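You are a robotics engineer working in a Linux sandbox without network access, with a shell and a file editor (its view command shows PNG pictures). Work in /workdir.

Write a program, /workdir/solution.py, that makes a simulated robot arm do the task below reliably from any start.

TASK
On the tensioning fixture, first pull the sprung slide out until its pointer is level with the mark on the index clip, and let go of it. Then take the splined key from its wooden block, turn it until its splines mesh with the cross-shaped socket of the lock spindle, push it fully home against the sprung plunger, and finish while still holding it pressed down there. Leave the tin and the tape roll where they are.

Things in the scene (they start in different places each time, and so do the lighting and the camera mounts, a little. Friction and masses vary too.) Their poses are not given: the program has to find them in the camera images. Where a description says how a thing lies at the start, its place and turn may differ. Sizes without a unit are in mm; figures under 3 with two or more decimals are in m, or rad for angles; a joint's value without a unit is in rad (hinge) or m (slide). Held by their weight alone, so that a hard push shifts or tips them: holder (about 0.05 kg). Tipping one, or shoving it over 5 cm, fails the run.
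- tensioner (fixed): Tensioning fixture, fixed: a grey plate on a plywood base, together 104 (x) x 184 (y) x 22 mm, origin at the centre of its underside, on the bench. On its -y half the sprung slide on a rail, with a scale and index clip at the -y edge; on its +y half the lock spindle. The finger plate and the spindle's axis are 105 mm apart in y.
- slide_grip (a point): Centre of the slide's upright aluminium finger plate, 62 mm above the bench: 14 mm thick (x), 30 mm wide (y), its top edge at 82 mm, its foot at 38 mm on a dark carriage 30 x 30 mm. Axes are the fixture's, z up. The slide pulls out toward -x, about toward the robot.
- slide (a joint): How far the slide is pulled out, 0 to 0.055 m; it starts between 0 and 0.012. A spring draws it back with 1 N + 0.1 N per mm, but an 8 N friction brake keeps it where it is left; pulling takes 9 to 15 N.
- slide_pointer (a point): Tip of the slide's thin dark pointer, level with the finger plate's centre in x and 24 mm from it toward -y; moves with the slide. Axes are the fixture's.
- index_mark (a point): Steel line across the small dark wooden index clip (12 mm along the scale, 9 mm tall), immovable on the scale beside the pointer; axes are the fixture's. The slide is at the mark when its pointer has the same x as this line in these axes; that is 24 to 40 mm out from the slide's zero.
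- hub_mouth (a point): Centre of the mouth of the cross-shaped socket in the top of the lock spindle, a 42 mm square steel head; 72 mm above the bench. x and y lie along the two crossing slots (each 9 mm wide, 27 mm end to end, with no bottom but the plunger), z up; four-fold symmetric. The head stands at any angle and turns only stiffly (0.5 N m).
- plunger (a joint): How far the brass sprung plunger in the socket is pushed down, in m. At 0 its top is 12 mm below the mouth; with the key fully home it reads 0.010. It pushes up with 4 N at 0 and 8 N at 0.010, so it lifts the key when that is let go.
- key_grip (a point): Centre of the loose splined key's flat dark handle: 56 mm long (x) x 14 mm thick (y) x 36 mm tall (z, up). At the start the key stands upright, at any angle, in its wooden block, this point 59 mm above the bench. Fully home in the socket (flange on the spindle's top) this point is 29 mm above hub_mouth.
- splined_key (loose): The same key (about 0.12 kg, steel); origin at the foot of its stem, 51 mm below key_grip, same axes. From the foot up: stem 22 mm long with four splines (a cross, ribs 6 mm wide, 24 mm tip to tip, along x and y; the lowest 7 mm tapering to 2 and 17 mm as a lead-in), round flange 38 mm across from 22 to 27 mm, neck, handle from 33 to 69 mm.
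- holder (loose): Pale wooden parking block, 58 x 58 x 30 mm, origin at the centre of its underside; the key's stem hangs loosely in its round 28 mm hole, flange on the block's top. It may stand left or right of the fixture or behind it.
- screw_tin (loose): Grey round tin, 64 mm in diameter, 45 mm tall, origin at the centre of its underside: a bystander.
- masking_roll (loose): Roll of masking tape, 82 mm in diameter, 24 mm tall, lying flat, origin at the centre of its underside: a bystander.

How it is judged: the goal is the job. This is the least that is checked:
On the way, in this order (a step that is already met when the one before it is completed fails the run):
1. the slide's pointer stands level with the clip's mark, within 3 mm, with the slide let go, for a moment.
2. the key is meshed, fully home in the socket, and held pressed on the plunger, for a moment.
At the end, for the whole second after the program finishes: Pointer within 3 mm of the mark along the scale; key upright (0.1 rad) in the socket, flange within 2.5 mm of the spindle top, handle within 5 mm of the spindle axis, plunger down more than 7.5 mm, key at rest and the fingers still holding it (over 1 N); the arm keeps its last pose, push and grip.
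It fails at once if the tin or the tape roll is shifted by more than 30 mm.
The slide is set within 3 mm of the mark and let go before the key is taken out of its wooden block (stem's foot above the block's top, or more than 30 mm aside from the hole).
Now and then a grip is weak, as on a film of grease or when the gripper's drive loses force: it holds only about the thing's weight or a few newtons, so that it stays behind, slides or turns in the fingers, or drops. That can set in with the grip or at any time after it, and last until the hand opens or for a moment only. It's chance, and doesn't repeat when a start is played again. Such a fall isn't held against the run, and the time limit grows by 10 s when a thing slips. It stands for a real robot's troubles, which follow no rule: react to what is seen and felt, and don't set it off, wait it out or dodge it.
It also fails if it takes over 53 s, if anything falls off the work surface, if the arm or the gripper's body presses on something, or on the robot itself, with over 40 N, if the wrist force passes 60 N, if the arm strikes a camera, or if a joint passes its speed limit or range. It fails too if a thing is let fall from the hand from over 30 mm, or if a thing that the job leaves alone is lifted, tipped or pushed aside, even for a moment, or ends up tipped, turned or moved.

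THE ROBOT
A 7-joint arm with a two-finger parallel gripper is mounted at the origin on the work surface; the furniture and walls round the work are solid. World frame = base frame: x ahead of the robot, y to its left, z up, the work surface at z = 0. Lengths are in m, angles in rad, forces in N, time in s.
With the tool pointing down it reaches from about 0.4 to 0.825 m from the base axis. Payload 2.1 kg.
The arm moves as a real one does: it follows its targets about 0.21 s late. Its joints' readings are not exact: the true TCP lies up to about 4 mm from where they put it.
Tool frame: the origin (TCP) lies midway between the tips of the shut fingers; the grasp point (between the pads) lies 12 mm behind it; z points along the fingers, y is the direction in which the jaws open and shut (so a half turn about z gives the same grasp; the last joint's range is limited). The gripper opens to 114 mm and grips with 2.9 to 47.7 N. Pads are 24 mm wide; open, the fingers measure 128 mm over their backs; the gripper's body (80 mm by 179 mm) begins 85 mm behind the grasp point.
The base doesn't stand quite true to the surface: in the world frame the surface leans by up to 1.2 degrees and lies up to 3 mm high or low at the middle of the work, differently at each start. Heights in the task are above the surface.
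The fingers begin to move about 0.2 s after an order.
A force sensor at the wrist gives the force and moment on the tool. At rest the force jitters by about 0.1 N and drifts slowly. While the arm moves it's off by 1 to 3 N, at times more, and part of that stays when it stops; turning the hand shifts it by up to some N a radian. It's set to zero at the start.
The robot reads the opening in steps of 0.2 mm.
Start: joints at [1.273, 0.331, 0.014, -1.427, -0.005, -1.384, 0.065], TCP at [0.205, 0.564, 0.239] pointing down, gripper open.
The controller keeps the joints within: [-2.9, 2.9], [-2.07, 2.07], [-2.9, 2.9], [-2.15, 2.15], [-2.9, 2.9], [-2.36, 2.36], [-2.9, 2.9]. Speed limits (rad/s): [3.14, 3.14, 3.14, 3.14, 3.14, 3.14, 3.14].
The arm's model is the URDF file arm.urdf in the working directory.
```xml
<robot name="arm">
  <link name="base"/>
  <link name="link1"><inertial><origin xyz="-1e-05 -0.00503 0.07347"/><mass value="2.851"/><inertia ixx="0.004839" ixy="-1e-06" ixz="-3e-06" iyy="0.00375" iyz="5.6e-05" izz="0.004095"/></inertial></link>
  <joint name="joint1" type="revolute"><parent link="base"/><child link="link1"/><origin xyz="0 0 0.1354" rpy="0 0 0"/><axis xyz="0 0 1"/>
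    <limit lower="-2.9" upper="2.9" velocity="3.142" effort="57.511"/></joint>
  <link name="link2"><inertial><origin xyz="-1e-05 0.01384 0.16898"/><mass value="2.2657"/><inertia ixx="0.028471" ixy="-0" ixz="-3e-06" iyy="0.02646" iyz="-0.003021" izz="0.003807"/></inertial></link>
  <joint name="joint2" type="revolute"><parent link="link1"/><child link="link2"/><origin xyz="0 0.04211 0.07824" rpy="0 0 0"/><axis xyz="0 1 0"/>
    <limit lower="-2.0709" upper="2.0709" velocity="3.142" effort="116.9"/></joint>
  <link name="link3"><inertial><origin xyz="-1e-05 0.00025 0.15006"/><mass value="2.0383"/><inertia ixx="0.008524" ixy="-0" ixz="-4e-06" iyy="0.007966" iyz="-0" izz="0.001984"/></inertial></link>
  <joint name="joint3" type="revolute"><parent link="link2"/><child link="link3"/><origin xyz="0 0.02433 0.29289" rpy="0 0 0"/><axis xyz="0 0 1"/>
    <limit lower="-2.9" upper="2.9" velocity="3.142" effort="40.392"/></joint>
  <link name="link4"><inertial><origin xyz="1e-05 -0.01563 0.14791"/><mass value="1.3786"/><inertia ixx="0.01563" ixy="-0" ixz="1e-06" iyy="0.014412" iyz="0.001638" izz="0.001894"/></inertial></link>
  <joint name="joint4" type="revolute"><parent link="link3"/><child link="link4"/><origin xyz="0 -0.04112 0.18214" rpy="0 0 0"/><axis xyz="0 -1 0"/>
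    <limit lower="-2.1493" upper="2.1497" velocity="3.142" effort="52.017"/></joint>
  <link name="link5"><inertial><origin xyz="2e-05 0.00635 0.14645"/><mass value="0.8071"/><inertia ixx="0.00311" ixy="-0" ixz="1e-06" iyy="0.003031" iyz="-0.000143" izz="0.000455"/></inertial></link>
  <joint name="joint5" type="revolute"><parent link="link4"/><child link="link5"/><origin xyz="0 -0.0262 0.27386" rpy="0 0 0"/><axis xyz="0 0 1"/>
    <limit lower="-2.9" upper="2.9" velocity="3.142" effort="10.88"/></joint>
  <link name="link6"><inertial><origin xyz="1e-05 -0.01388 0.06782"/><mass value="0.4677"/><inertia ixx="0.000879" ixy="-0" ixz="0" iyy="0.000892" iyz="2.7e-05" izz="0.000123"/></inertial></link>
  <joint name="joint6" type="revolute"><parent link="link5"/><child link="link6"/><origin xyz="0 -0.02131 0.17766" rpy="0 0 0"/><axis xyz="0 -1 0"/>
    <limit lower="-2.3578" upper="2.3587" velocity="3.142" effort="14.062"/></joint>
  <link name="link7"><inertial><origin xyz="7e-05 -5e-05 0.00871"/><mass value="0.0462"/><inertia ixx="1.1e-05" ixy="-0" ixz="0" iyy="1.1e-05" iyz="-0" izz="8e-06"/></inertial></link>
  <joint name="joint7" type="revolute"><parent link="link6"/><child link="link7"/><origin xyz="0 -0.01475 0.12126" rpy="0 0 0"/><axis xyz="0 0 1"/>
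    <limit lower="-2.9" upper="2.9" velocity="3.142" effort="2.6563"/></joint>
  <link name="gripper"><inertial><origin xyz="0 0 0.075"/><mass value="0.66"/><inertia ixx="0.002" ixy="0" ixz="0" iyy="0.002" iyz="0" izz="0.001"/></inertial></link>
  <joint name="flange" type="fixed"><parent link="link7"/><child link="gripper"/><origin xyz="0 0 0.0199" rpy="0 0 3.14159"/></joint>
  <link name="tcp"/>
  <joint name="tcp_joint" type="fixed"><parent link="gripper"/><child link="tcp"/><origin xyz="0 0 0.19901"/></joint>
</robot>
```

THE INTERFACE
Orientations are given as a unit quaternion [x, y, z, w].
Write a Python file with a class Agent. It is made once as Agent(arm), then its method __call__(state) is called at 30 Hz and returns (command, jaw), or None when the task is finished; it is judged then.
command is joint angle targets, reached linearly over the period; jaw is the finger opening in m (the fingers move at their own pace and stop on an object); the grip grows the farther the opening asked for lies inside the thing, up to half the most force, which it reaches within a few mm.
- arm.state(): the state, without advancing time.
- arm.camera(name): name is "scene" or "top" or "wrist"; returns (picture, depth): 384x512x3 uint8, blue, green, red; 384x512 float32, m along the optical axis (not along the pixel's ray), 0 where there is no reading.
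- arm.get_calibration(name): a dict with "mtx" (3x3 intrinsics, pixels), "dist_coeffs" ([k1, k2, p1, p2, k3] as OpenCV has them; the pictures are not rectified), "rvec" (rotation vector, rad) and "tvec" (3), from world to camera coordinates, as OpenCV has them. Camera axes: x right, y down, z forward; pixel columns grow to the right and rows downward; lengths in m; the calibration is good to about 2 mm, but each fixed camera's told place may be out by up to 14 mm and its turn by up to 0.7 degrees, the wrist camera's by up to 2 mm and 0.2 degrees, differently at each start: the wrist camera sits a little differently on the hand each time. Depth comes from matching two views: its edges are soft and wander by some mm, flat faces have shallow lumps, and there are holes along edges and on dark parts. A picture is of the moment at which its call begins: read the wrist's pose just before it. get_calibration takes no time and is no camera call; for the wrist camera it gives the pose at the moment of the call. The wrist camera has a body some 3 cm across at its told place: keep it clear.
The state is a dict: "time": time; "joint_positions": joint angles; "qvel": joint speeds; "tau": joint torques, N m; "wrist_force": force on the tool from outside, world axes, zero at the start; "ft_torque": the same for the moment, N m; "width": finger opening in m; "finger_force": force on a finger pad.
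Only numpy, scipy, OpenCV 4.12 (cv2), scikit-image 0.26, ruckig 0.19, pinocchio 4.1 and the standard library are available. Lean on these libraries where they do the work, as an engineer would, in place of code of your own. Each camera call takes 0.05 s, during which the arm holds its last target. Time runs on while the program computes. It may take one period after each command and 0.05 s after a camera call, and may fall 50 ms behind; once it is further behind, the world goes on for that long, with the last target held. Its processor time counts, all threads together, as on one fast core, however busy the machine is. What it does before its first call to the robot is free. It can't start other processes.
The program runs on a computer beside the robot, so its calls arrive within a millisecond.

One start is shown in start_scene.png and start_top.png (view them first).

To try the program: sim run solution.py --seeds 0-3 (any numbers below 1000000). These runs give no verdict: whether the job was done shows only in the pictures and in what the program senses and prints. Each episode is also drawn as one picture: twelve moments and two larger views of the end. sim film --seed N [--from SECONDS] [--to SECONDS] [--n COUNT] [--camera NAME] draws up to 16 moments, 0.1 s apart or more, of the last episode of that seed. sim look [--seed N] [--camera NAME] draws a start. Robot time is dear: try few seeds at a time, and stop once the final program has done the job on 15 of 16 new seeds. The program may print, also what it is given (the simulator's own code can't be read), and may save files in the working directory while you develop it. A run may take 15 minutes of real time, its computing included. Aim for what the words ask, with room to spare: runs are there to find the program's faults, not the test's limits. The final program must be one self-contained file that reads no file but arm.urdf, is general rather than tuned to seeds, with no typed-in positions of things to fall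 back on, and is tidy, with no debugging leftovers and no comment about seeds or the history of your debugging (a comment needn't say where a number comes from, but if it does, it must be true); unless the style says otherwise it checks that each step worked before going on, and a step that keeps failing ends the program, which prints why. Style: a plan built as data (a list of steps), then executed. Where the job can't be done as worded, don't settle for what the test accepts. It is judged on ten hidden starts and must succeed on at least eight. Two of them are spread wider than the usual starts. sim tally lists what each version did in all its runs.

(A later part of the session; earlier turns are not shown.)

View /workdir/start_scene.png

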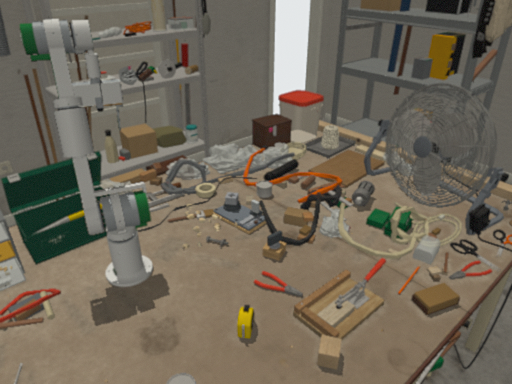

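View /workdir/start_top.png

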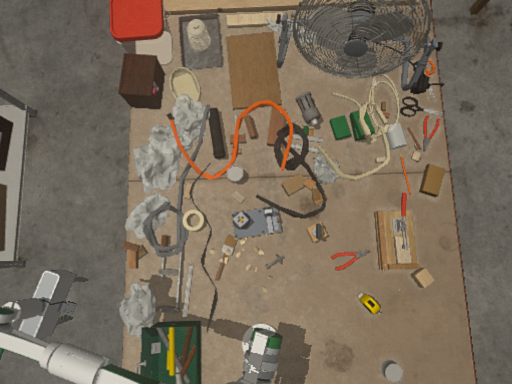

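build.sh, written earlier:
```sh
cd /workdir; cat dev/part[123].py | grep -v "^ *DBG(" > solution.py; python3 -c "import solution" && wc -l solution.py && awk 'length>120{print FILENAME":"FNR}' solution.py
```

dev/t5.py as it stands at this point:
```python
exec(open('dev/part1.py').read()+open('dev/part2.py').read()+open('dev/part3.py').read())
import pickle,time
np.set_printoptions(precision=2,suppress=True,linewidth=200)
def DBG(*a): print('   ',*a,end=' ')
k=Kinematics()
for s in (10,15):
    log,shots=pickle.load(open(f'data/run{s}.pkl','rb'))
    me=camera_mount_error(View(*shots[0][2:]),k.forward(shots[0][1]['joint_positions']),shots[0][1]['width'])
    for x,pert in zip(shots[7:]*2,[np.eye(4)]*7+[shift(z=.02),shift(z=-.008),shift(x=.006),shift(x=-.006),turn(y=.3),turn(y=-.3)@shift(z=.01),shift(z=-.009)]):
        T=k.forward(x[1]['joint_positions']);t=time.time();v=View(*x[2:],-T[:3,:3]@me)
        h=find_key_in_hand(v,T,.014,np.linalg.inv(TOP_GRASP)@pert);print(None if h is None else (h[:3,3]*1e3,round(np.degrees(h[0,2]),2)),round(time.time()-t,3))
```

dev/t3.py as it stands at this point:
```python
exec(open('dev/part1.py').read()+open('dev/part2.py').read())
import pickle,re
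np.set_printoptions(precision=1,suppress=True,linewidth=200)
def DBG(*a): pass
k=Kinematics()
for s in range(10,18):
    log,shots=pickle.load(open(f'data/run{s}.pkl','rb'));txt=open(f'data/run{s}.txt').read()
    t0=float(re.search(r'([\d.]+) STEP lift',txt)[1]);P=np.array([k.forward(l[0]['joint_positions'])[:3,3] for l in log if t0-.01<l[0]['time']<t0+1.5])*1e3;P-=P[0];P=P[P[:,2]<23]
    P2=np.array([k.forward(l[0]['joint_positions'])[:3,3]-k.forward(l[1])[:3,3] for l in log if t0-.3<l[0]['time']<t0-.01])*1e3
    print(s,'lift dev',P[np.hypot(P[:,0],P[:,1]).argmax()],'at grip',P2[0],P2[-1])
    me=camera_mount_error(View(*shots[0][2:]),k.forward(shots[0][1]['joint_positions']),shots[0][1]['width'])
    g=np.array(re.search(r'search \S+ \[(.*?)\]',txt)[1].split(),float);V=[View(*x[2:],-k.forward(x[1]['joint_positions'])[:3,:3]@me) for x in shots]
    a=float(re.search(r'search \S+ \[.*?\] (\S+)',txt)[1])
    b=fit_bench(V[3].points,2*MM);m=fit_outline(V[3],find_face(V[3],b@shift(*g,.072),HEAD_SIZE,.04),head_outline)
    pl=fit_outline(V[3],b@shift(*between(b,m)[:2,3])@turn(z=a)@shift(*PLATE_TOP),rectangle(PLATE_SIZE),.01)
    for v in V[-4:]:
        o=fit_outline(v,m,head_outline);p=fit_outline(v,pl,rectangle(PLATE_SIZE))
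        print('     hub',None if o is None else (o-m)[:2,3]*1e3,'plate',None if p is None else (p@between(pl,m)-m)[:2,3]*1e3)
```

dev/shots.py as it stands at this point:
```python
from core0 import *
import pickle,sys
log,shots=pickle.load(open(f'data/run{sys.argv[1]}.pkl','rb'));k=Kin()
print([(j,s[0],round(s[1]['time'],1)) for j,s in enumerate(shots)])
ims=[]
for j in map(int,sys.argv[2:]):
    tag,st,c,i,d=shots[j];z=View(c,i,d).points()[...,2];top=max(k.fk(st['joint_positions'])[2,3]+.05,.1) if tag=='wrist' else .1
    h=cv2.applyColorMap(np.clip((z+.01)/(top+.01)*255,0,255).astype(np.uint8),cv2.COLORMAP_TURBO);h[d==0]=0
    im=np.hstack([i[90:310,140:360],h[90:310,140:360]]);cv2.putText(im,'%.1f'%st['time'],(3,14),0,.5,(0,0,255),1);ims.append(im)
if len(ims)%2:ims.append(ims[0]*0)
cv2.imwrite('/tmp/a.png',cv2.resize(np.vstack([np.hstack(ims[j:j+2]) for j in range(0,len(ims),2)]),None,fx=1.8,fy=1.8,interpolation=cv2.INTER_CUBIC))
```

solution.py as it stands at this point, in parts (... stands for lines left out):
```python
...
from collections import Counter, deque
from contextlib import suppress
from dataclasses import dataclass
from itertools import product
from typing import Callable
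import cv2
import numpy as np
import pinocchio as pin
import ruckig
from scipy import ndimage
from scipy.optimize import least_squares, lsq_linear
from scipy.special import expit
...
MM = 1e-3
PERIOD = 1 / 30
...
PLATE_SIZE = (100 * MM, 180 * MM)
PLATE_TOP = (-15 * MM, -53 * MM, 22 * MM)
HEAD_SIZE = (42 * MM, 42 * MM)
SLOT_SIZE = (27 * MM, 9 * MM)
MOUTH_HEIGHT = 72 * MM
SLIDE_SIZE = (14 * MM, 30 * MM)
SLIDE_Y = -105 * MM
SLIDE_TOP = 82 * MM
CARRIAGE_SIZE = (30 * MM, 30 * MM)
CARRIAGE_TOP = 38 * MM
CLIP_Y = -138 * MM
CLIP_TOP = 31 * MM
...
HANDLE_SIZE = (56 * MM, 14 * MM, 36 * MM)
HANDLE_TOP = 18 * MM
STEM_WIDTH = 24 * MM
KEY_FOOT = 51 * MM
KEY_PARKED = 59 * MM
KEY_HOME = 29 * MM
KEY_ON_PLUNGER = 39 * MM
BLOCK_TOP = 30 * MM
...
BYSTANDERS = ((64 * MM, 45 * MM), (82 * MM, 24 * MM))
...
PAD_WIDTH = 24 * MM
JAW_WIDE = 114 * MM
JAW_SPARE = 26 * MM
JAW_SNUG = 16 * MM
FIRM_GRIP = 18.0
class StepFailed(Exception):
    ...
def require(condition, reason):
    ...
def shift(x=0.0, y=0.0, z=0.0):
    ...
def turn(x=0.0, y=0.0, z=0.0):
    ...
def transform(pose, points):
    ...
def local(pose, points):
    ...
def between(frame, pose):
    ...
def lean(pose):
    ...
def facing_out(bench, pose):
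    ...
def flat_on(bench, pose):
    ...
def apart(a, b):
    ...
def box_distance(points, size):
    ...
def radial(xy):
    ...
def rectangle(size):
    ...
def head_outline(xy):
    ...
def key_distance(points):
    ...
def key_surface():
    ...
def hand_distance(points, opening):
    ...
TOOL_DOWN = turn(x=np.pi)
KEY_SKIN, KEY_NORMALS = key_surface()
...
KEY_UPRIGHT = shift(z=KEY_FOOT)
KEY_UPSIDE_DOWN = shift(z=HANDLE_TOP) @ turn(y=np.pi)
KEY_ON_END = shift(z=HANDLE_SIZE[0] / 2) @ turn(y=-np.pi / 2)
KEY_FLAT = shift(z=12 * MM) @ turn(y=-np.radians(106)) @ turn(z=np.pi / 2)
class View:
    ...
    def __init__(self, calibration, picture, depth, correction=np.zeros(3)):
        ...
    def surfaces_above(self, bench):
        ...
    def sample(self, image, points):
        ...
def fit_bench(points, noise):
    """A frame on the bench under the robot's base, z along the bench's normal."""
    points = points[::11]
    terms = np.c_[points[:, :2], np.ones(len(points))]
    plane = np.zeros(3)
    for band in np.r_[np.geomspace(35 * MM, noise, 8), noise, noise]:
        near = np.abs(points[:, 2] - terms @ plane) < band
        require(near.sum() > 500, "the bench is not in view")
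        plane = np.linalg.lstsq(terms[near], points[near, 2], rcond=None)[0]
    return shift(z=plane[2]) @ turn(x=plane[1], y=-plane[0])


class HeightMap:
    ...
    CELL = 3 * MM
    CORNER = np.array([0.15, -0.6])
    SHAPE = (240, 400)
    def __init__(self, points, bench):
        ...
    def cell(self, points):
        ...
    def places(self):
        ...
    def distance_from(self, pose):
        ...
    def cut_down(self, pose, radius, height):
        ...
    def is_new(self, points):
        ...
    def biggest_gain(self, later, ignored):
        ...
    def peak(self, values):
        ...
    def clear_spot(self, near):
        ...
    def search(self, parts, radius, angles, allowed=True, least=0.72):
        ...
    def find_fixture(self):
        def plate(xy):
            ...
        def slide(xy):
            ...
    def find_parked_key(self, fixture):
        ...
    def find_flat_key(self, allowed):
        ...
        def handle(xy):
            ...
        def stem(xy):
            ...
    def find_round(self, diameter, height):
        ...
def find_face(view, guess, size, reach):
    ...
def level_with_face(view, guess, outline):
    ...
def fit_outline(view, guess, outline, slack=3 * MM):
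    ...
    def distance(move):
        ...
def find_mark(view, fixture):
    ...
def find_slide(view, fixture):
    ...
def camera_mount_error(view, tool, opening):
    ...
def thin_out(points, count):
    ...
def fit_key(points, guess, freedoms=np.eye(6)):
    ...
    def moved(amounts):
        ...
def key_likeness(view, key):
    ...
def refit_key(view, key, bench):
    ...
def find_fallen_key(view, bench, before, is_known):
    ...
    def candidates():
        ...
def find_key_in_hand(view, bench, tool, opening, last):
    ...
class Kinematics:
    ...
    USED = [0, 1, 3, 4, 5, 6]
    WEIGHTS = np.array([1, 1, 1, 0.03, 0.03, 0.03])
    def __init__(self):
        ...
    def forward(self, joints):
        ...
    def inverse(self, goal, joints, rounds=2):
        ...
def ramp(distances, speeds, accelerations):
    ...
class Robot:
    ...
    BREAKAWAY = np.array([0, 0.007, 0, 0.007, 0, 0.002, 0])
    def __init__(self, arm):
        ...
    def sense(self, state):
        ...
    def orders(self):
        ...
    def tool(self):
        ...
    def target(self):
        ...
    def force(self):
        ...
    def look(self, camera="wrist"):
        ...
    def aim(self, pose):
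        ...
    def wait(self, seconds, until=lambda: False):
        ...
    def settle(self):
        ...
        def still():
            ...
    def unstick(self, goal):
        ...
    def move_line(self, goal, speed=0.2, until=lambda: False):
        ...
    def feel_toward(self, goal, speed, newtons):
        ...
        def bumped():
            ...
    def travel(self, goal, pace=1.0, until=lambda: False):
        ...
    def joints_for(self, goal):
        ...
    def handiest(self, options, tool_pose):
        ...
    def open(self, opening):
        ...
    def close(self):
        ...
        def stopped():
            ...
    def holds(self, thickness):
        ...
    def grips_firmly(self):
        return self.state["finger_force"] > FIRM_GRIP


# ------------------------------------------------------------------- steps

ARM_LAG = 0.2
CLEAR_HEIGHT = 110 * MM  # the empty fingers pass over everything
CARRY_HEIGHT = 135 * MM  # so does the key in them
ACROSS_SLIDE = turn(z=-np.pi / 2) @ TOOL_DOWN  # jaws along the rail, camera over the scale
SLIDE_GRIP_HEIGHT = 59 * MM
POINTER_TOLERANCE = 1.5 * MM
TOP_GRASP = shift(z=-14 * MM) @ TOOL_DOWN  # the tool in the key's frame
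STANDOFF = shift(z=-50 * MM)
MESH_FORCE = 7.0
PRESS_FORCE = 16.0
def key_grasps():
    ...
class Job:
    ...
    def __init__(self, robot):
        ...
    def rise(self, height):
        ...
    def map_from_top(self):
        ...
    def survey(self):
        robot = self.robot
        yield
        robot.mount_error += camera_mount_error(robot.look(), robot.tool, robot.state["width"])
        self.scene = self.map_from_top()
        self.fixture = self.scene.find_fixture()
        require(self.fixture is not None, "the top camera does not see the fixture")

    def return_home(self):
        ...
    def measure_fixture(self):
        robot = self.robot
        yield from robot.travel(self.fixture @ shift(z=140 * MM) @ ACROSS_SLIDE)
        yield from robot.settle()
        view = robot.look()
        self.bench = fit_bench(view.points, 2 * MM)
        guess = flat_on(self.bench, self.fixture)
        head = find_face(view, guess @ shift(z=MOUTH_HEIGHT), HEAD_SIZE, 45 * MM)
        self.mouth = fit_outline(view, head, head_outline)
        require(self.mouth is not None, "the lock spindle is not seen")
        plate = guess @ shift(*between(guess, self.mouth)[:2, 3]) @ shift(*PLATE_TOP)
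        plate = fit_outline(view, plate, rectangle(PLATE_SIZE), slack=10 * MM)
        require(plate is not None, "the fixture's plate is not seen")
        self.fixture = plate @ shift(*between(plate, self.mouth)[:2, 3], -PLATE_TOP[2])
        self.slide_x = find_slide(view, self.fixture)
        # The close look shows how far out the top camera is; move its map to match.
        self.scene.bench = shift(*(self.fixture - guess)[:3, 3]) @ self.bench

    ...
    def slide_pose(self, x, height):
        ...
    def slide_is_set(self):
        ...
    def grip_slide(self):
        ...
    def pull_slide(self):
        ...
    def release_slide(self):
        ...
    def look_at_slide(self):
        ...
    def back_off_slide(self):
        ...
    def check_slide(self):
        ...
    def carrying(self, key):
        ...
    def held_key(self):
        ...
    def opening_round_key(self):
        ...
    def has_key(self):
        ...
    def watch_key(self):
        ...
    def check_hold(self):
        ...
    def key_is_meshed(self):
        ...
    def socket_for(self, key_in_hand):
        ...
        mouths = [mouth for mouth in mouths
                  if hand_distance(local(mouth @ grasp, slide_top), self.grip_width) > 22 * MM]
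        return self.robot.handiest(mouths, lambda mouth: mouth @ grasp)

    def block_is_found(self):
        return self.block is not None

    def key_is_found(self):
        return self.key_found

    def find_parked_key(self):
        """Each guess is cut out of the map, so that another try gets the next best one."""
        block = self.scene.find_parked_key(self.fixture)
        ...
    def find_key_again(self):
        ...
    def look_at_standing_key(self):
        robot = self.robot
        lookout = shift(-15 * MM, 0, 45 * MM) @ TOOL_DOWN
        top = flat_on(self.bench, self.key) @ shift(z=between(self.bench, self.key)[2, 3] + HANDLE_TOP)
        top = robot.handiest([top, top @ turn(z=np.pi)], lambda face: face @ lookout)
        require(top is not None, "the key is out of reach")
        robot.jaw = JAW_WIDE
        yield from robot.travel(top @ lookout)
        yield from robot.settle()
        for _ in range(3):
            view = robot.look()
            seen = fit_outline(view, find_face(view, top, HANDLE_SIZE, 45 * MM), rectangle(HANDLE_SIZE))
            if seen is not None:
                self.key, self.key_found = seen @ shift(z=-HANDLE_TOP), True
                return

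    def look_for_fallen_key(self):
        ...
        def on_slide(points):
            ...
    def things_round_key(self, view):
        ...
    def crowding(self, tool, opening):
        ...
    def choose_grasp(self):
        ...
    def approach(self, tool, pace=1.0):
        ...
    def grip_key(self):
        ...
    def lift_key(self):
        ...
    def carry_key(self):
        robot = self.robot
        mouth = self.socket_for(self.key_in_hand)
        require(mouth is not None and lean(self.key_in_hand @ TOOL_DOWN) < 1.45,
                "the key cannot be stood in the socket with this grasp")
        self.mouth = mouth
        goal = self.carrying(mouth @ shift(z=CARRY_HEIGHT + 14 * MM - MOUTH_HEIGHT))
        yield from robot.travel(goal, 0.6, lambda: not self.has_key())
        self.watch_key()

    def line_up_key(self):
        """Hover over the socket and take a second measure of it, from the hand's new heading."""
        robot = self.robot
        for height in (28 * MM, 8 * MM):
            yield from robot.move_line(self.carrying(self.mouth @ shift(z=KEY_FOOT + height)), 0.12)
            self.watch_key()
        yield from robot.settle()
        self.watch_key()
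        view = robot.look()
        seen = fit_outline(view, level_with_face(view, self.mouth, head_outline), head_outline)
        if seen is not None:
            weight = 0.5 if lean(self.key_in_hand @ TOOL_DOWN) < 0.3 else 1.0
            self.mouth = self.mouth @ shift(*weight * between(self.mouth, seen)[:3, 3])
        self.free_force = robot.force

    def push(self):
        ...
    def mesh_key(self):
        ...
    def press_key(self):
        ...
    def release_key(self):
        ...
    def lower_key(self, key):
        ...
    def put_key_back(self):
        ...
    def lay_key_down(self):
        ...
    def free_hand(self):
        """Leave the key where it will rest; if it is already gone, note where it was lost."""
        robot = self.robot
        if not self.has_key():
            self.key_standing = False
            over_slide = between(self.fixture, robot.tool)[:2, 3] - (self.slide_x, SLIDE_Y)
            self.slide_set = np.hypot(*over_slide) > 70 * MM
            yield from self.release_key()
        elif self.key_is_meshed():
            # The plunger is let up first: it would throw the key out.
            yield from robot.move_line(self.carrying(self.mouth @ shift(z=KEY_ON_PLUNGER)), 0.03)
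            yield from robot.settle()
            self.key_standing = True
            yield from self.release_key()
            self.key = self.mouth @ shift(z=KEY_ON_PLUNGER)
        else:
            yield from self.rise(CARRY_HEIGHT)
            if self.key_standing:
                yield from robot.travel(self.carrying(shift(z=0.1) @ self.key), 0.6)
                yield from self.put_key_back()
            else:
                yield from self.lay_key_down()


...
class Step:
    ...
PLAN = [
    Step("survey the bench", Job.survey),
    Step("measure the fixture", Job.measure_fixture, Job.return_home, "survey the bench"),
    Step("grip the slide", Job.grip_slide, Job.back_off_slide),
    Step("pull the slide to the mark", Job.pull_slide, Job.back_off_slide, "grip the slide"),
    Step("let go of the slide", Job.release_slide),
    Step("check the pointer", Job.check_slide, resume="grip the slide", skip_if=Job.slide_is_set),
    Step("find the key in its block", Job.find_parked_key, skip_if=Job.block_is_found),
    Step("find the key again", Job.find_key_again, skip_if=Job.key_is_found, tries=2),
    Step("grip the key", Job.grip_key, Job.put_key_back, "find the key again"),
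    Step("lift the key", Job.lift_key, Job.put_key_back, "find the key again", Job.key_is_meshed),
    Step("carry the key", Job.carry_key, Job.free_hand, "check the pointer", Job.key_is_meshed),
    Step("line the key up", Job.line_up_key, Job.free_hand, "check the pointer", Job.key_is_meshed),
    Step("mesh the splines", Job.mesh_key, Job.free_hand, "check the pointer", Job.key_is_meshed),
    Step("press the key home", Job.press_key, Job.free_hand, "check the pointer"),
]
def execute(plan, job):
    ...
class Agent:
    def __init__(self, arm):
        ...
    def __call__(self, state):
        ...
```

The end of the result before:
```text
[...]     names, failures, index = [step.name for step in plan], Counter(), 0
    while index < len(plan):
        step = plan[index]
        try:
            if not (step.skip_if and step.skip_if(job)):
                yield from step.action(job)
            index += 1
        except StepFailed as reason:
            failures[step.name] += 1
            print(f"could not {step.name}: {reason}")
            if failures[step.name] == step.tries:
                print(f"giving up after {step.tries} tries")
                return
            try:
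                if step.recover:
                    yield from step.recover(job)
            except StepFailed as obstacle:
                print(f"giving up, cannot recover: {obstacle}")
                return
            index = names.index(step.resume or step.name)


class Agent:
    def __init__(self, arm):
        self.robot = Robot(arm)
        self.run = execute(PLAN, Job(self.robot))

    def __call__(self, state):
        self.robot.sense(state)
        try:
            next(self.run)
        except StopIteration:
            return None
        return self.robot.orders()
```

```bash
cd /workdir; python3 - <<'E'
def rep(s,a,b):
    assert a in s,a
    return s.replace(a,b)
s=open('dev/part3.py').read()
s=rep(s,'''        require(mouth is not None and lean(self.key_in_hand @ TOOL_DOWN) < 1.45,
                "the key''','''        require(mouth is not None, "the key''')
s=rep(s,"        yield\n        robot.mount_error","        yield from robot.settle()\n        robot.mount_error")
s=rep(s,"# the empty fingers pass over everything","# the empty fingers clear the fixture")
s=rep(s,"it would throw the key out","it could throw the key out")
s=rep(s,"shift(z=CARRY_HEIGHT + 14 * MM - MOUTH_HEIGHT)","shift(z=KEY_FOOT + 26 * MM)")
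s=rep(s,"for height in (28 * MM, 8 * MM)","for height in (26 * MM, 8 * MM)")
s=rep(s,'''    def key_is_found(self):''','''    def key_is_found(self):''')
open('dev/part3.py','w').write(s)
E
bash dev/build.sh; grep -n "DBG\|seed" solution.py; python3 - <<'E'
import re
s=open('/workdir/solution.py').read()
for n in set(re.findall(r'^(?:\s*def |class )?([A-Za-z_]+)(?: =|\()',s,re.M)):
    if len(re.findall(r'\b'+n+r'\b',s))<2:print('unused?',n)
E
cat > dev/t10.py <<'E'
exec(open('solution.py').read())
import pickle,re
k=Kinematics();ims=[]
for s in (30,31,32,33,34,35,44,45):
    log,shots=pickle.load(open(f'data/run{s}.pkl','rb'));txt=open(f'data/run{s}.txt').read();TT=[k.forward(x[1]['joint_positions']) for x in shots]
    me=camera_mount_error(View(*shots[0][2:]),TT[0],shots[0][1]['width']);V=lambda j:View(*shots[j][2:],-TT[j][:3,:3]@me)
    g=np.array(re.search(r'search \S+ \[(.*?)\]',txt)[1].split(),float);a=float(re.search(r'search \S+ \[.*?\] (\S+)',txt)[1]);v=V(3)
    b=fit_bench(v.points,2*MM);m=fit_outline(v,find_face(v,b@shift(*g,.072),HEAD_SIZE,.04),head_outline)
    pl=fit_outline(v,b@shift(*between(b,m)[:2,3])@turn(z=a)@shift(*PLATE_TOP),rectangle(PLATE_SIZE),.01);fx=pl@shift(*between(pl,m)[:2,3],-.022)
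    t=float(re.findall(r'([\d.]+) STEP check',txt)[-1]);j=[i for i,x in enumerate(shots) if x[1]['time']>t][0];v=V(j);mk=find_mark(v,fx);sl=find_slide(v,fx)
    P=local(fx,v.points);P=P[(abs(P[:,1]+.126)<.002)&(abs(P[:,0]-sl)<.008)&(P[:,2]>.0255)]
    try: e='%.1f'%((find_slide(V(-1),fx)-find_mark(V(-1),fx))*1e3)
    except StepFailed:e='not in view'
    print(s,'plate-mark %.1f pointer-mark %.1f (n=%d) at end:'%((sl-mk)*1e3,(P[:,0].mean()-mk)*1e3,len(P)),e)
    x,y=np.meshgrid(mk-np.arange(-.015,.015,.00013),np.arange(-.146,-.116,.00013));ims.append(v.sample(v.picture,transform(fx,np.dstack([x,y,x*0+.031]))))
cv2.imwrite('/tmp/a.png',np.vstack([np.hstack(ims[:4]),np.hstack(ims[4:])]))
E
python3 dev/t10.py
```

View /tmp/a.png

```text
1297 solution.py
unused? __call__
30 plate-mark -0.3 pointer-mark 0.1 (n=506) at end: -0.3
31 plate-mark -0.3 pointer-mark -0.3 (n=1044) at end: -0.0
32 plate-mark 0.5 pointer-mark 0.6 (n=925) at end: 0.6
33 plate-mark 0.5 pointer-mark 0.5 (n=1237) at end: 0.4
34 plate-mark 0.0 pointer-mark 0.2 (n=1615) at end: 0.4
35 plate-mark 0.2 pointer-mark 0.2 (n=1295) at end: 0.4
44 plate-mark -0.3 pointer-mark -0.1 (n=888) at end: not in view
45 plate-mark -0.4 pointer-mark -0.4 (n=2625) at end: not in view
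```

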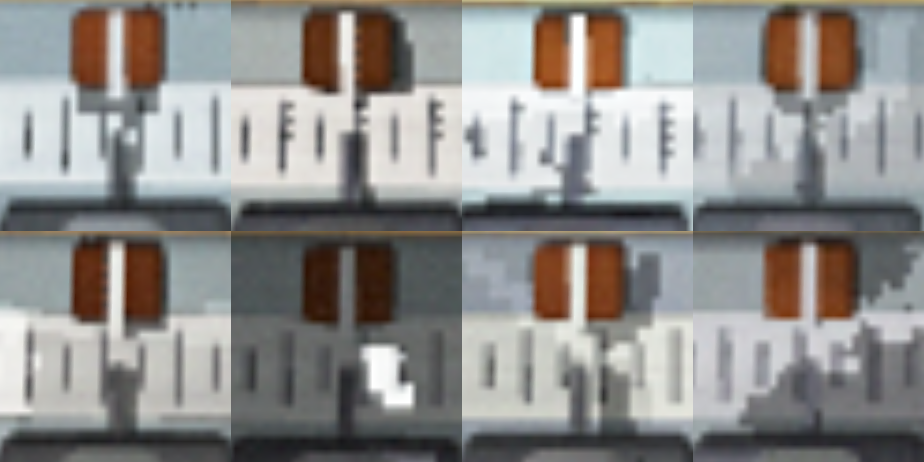

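```bash
cd /workdir; sim run solution.py --seeds 1000-1007
```

```text
seed 1000: ran (23.38 s, 0.77 s of it while the program computed)
  peaks (forces smoothed over 0.04 s; joint_speed as a share of its limit): {'wrist_N': 14.04, 'joint_speed': 0.63}
  printed:
    slide set: pointer +0.5 mm from the mark
    key home: flange -0.2 mm from the spindle, pressed with 14 N
seed 1001: ran (21.86 s, 0.78 s of it while the program computed)
  peaks (forces smoothed over 0.04 s; joint_speed as a share of its limit): {'wrist_N': 14.2, 'joint_speed': 0.41}
  printed:
    slide set: pointer -0.1 mm from the mark
    key home: flange +0.0 mm from the spindle, pressed with 15 N
seed 1002: ran (22.4 s, 0.78 s of it while the program computed)
  peaks (forces smoothed over 0.04 s; joint_speed as a share of its limit): {'wrist_N': 15.95, 'joint_speed': 0.52}
  printed:
    slide set: pointer -0.4 mm from the mark
    key home: flange +0.5 mm from the spindle, pressed with 16 N
seed 1003: ran (21.77 s, 0.76 s of it while the program computed)
  peaks (forces smoothed over 0.04 s; joint_speed as a share of its limit): {'wrist_N': 13.33, 'joint_speed': 0.44}
  printed:
    slide set: pointer -0.4 mm from the mark
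    key home: flange -0.1 mm from the spindle, pressed with 14 N
seed 1004: ran (21.51 s, 0.82 s of it while the program computed)
  peaks (forces smoothed over 0.04 s; joint_speed as a share of its limit): {'wrist_N': 14.63, 'joint_speed': 0.4}
  printed:
    slide set: pointer +0.0 mm from the mark
    key home: flange +0.1 mm from the spindle, pressed with 15 N
seed 1005: ran (21.27 s, 0.82 s of it while the program computed)
  peaks (forces smoothed over 0.04 s; joint_speed as a share of its limit): {'wrist_N': 15.64, 'joint_speed': 0.41}
  printed:
    slide set: pointer -0.0 mm from the mark
    key home: flange -0.1 mm from the spindle, pressed with 17 N
seed 1006: ran (21.02 s, 0.78 s of it while the program computed)
  peaks (forces smoothed over 0.04 s; joint_speed as a share of its limit): {'wrist_N': 13.39, 'joint_speed': 0.6}
  printed:
    slide set: pointer +0.4 mm from the mark
    key home: flange -0.0 mm from the spindle, pressed with 14 N
seed 1007: ran (31.07 s, 0.78 s of it while the program computed)
  peaks (forces smoothed over 0.04 s; joint_speed as a share of its limit): {'wrist_N': 16.35, 'joint_speed': 0.64}
  printed:
    slide set: pointer +0.9 mm from the mark
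    could not lift the key: the grip has gone weak
    key home: flange -0.1 mm from the spindle, pressed with 17 N
seed 1000 drawn, picture: /workdir/pics/film_52_1000.png
seed 1001 drawn, picture: /workdir/pics/film_52_1001.png
seed 1002 drawn, picture: /workdir/pics/film_52_1002.png
seed 1003 drawn, picture: /workdir/pics/film_52_1003.png
seed 1004 drawn, picture: /workdir/pics/film_52_1004.png
seed 1005 drawn, picture: /workdir/pics/film_52_1005.png
seed 1006 drawn, picture: /workdir/pics/film_52_1006.png
seed 1007 drawn, picture: /workdir/pics/film_52_1007.png
8 run
```

```bash
cd /workdir; sim run solution.py --seeds 1008-1015 | grep -v drawn; sim tally | tail -2; python3 - <<'E'
import cv2,glob,numpy as np
ims=[]
for s in range(1000,1016):
    f=cv2.imread(glob.glob(f'pics/film_*_{s}.png')[-1]);im=np.hstack([f[800:1030,160:420],f[820:1050,790:1020]]);cv2.putText(im,str(s),(3,16),0,.6,(0,0,255),2);ims.append(im)
cv2.imwrite('/tmp/a.png',np.vstack([np.hstack(ims[i:i+4]) for i in range(0,16,4)]))
E
```

View /tmp/a.png

```text
seed 1008: ran (22.35 s, 0.83 s of it while the program computed)
  peaks (forces smoothed over 0.04 s; joint_speed as a share of its limit): {'wrist_N': 15.7, 'joint_speed': 0.56}
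  printed:
    slide set: pointer -0.1 mm from the mark
    key home: flange -0.2 mm from the spindle, pressed with 16 N
seed 1009: ran (21.58 s, 0.8 s of it while the program computed)
  peaks (forces smoothed over 0.04 s; joint_speed as a share of its limit): {'wrist_N': 13.82, 'joint_speed': 0.59}
  printed:
    slide set: pointer -0.4 mm from the mark
    key home: flange -0.0 mm from the spindle, pressed with 15 N
seed 1010: ran (22.5 s, 0.78 s of it while the program computed)
  peaks (forces smoothed over 0.04 s; joint_speed as a share of its limit): {'wrist_N': 14.89, 'joint_speed': 0.52}
  printed:
    slide set: pointer -0.3 mm from the mark
    key home: flange -0.1 mm from the spindle, pressed with 16 N
seed 1011: ran (22.96 s, 0.79 s of it while the program computed)
  peaks (forces smoothed over 0.04 s; joint_speed as a share of its limit): {'wrist_N': 15.86, 'joint_speed': 0.61}
  printed:
    slide set: pointer +0.8 mm from the mark
    key home: flange -0.3 mm from the spindle, pressed with 17 N
seed 1012: ran (21.42 s, 0.78 s of it while the program computed)
  peaks (forces smoothed over 0.04 s; joint_speed as a share of its limit): {'wrist_N': 14.48, 'joint_speed': 0.61}
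  printed:
    slide set: pointer -0.2 mm from the mark
    key home: flange -0.1 mm from the spindle, pressed with 15 N
seed 1013: ran (21.68 s, 0.8 s of it while the program computed)
  peaks (forces smoothed over 0.04 s; joint_speed as a share of its limit): {'wrist_N': 14.61, 'joint_speed': 0.51}
  printed:
    slide set: pointer -0.3 mm from the mark
    key home: flange +0.0 mm from the spindle, pressed with 15 N
seed 1014: ran (22.26 s, 0.74 s of it while the program computed)
  peaks (forces smoothed over 0.04 s; joint_speed as a share of its limit): {'wrist_N': 14.47, 'joint_speed': 0.54}
  printed:
    slide set: pointer -0.1 mm from the mark
    key home: flange +0.0 mm from the spindle, pressed with 15 N
seed 1015: ran (22.37 s, 0.82 s of it while the program computed)
  peaks (forces smoothed over 0.04 s; joint_speed as a share of its limit): {'wrist_N': 15.48, 'joint_speed': 0.63}
  printed:
    slide set: pointer +0.7 mm from the mark
    key home: flange -0.2 mm from the spindle, pressed with 15 N
8 run
version 12, dev/_run.py: 2 runs, on seeds 44-45; peak wrist force 17 N, highest fall 74 mm, largest shift of a thing to be left alone 0 mm
version 13, solution.py as it stands: 16 runs, on seeds 1000-1015; peak wrist force 16 N, highest fall 0 mm, largest shift of a thing to be left alone 1 mm
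```

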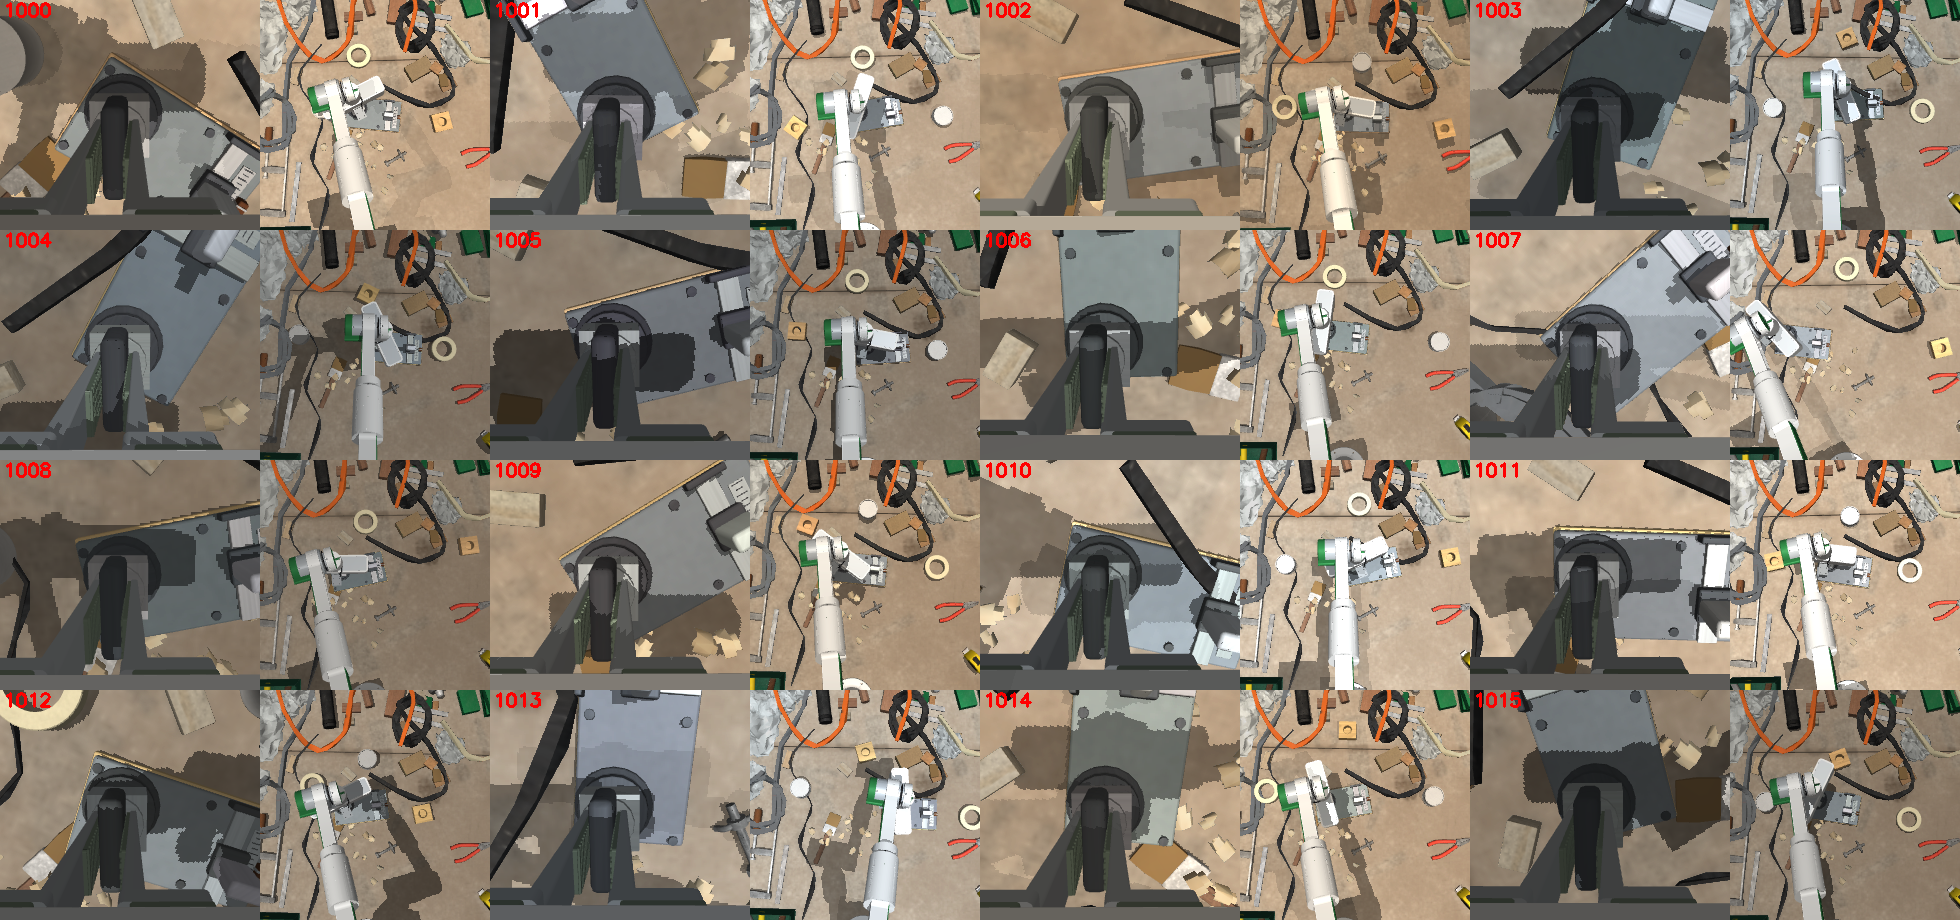

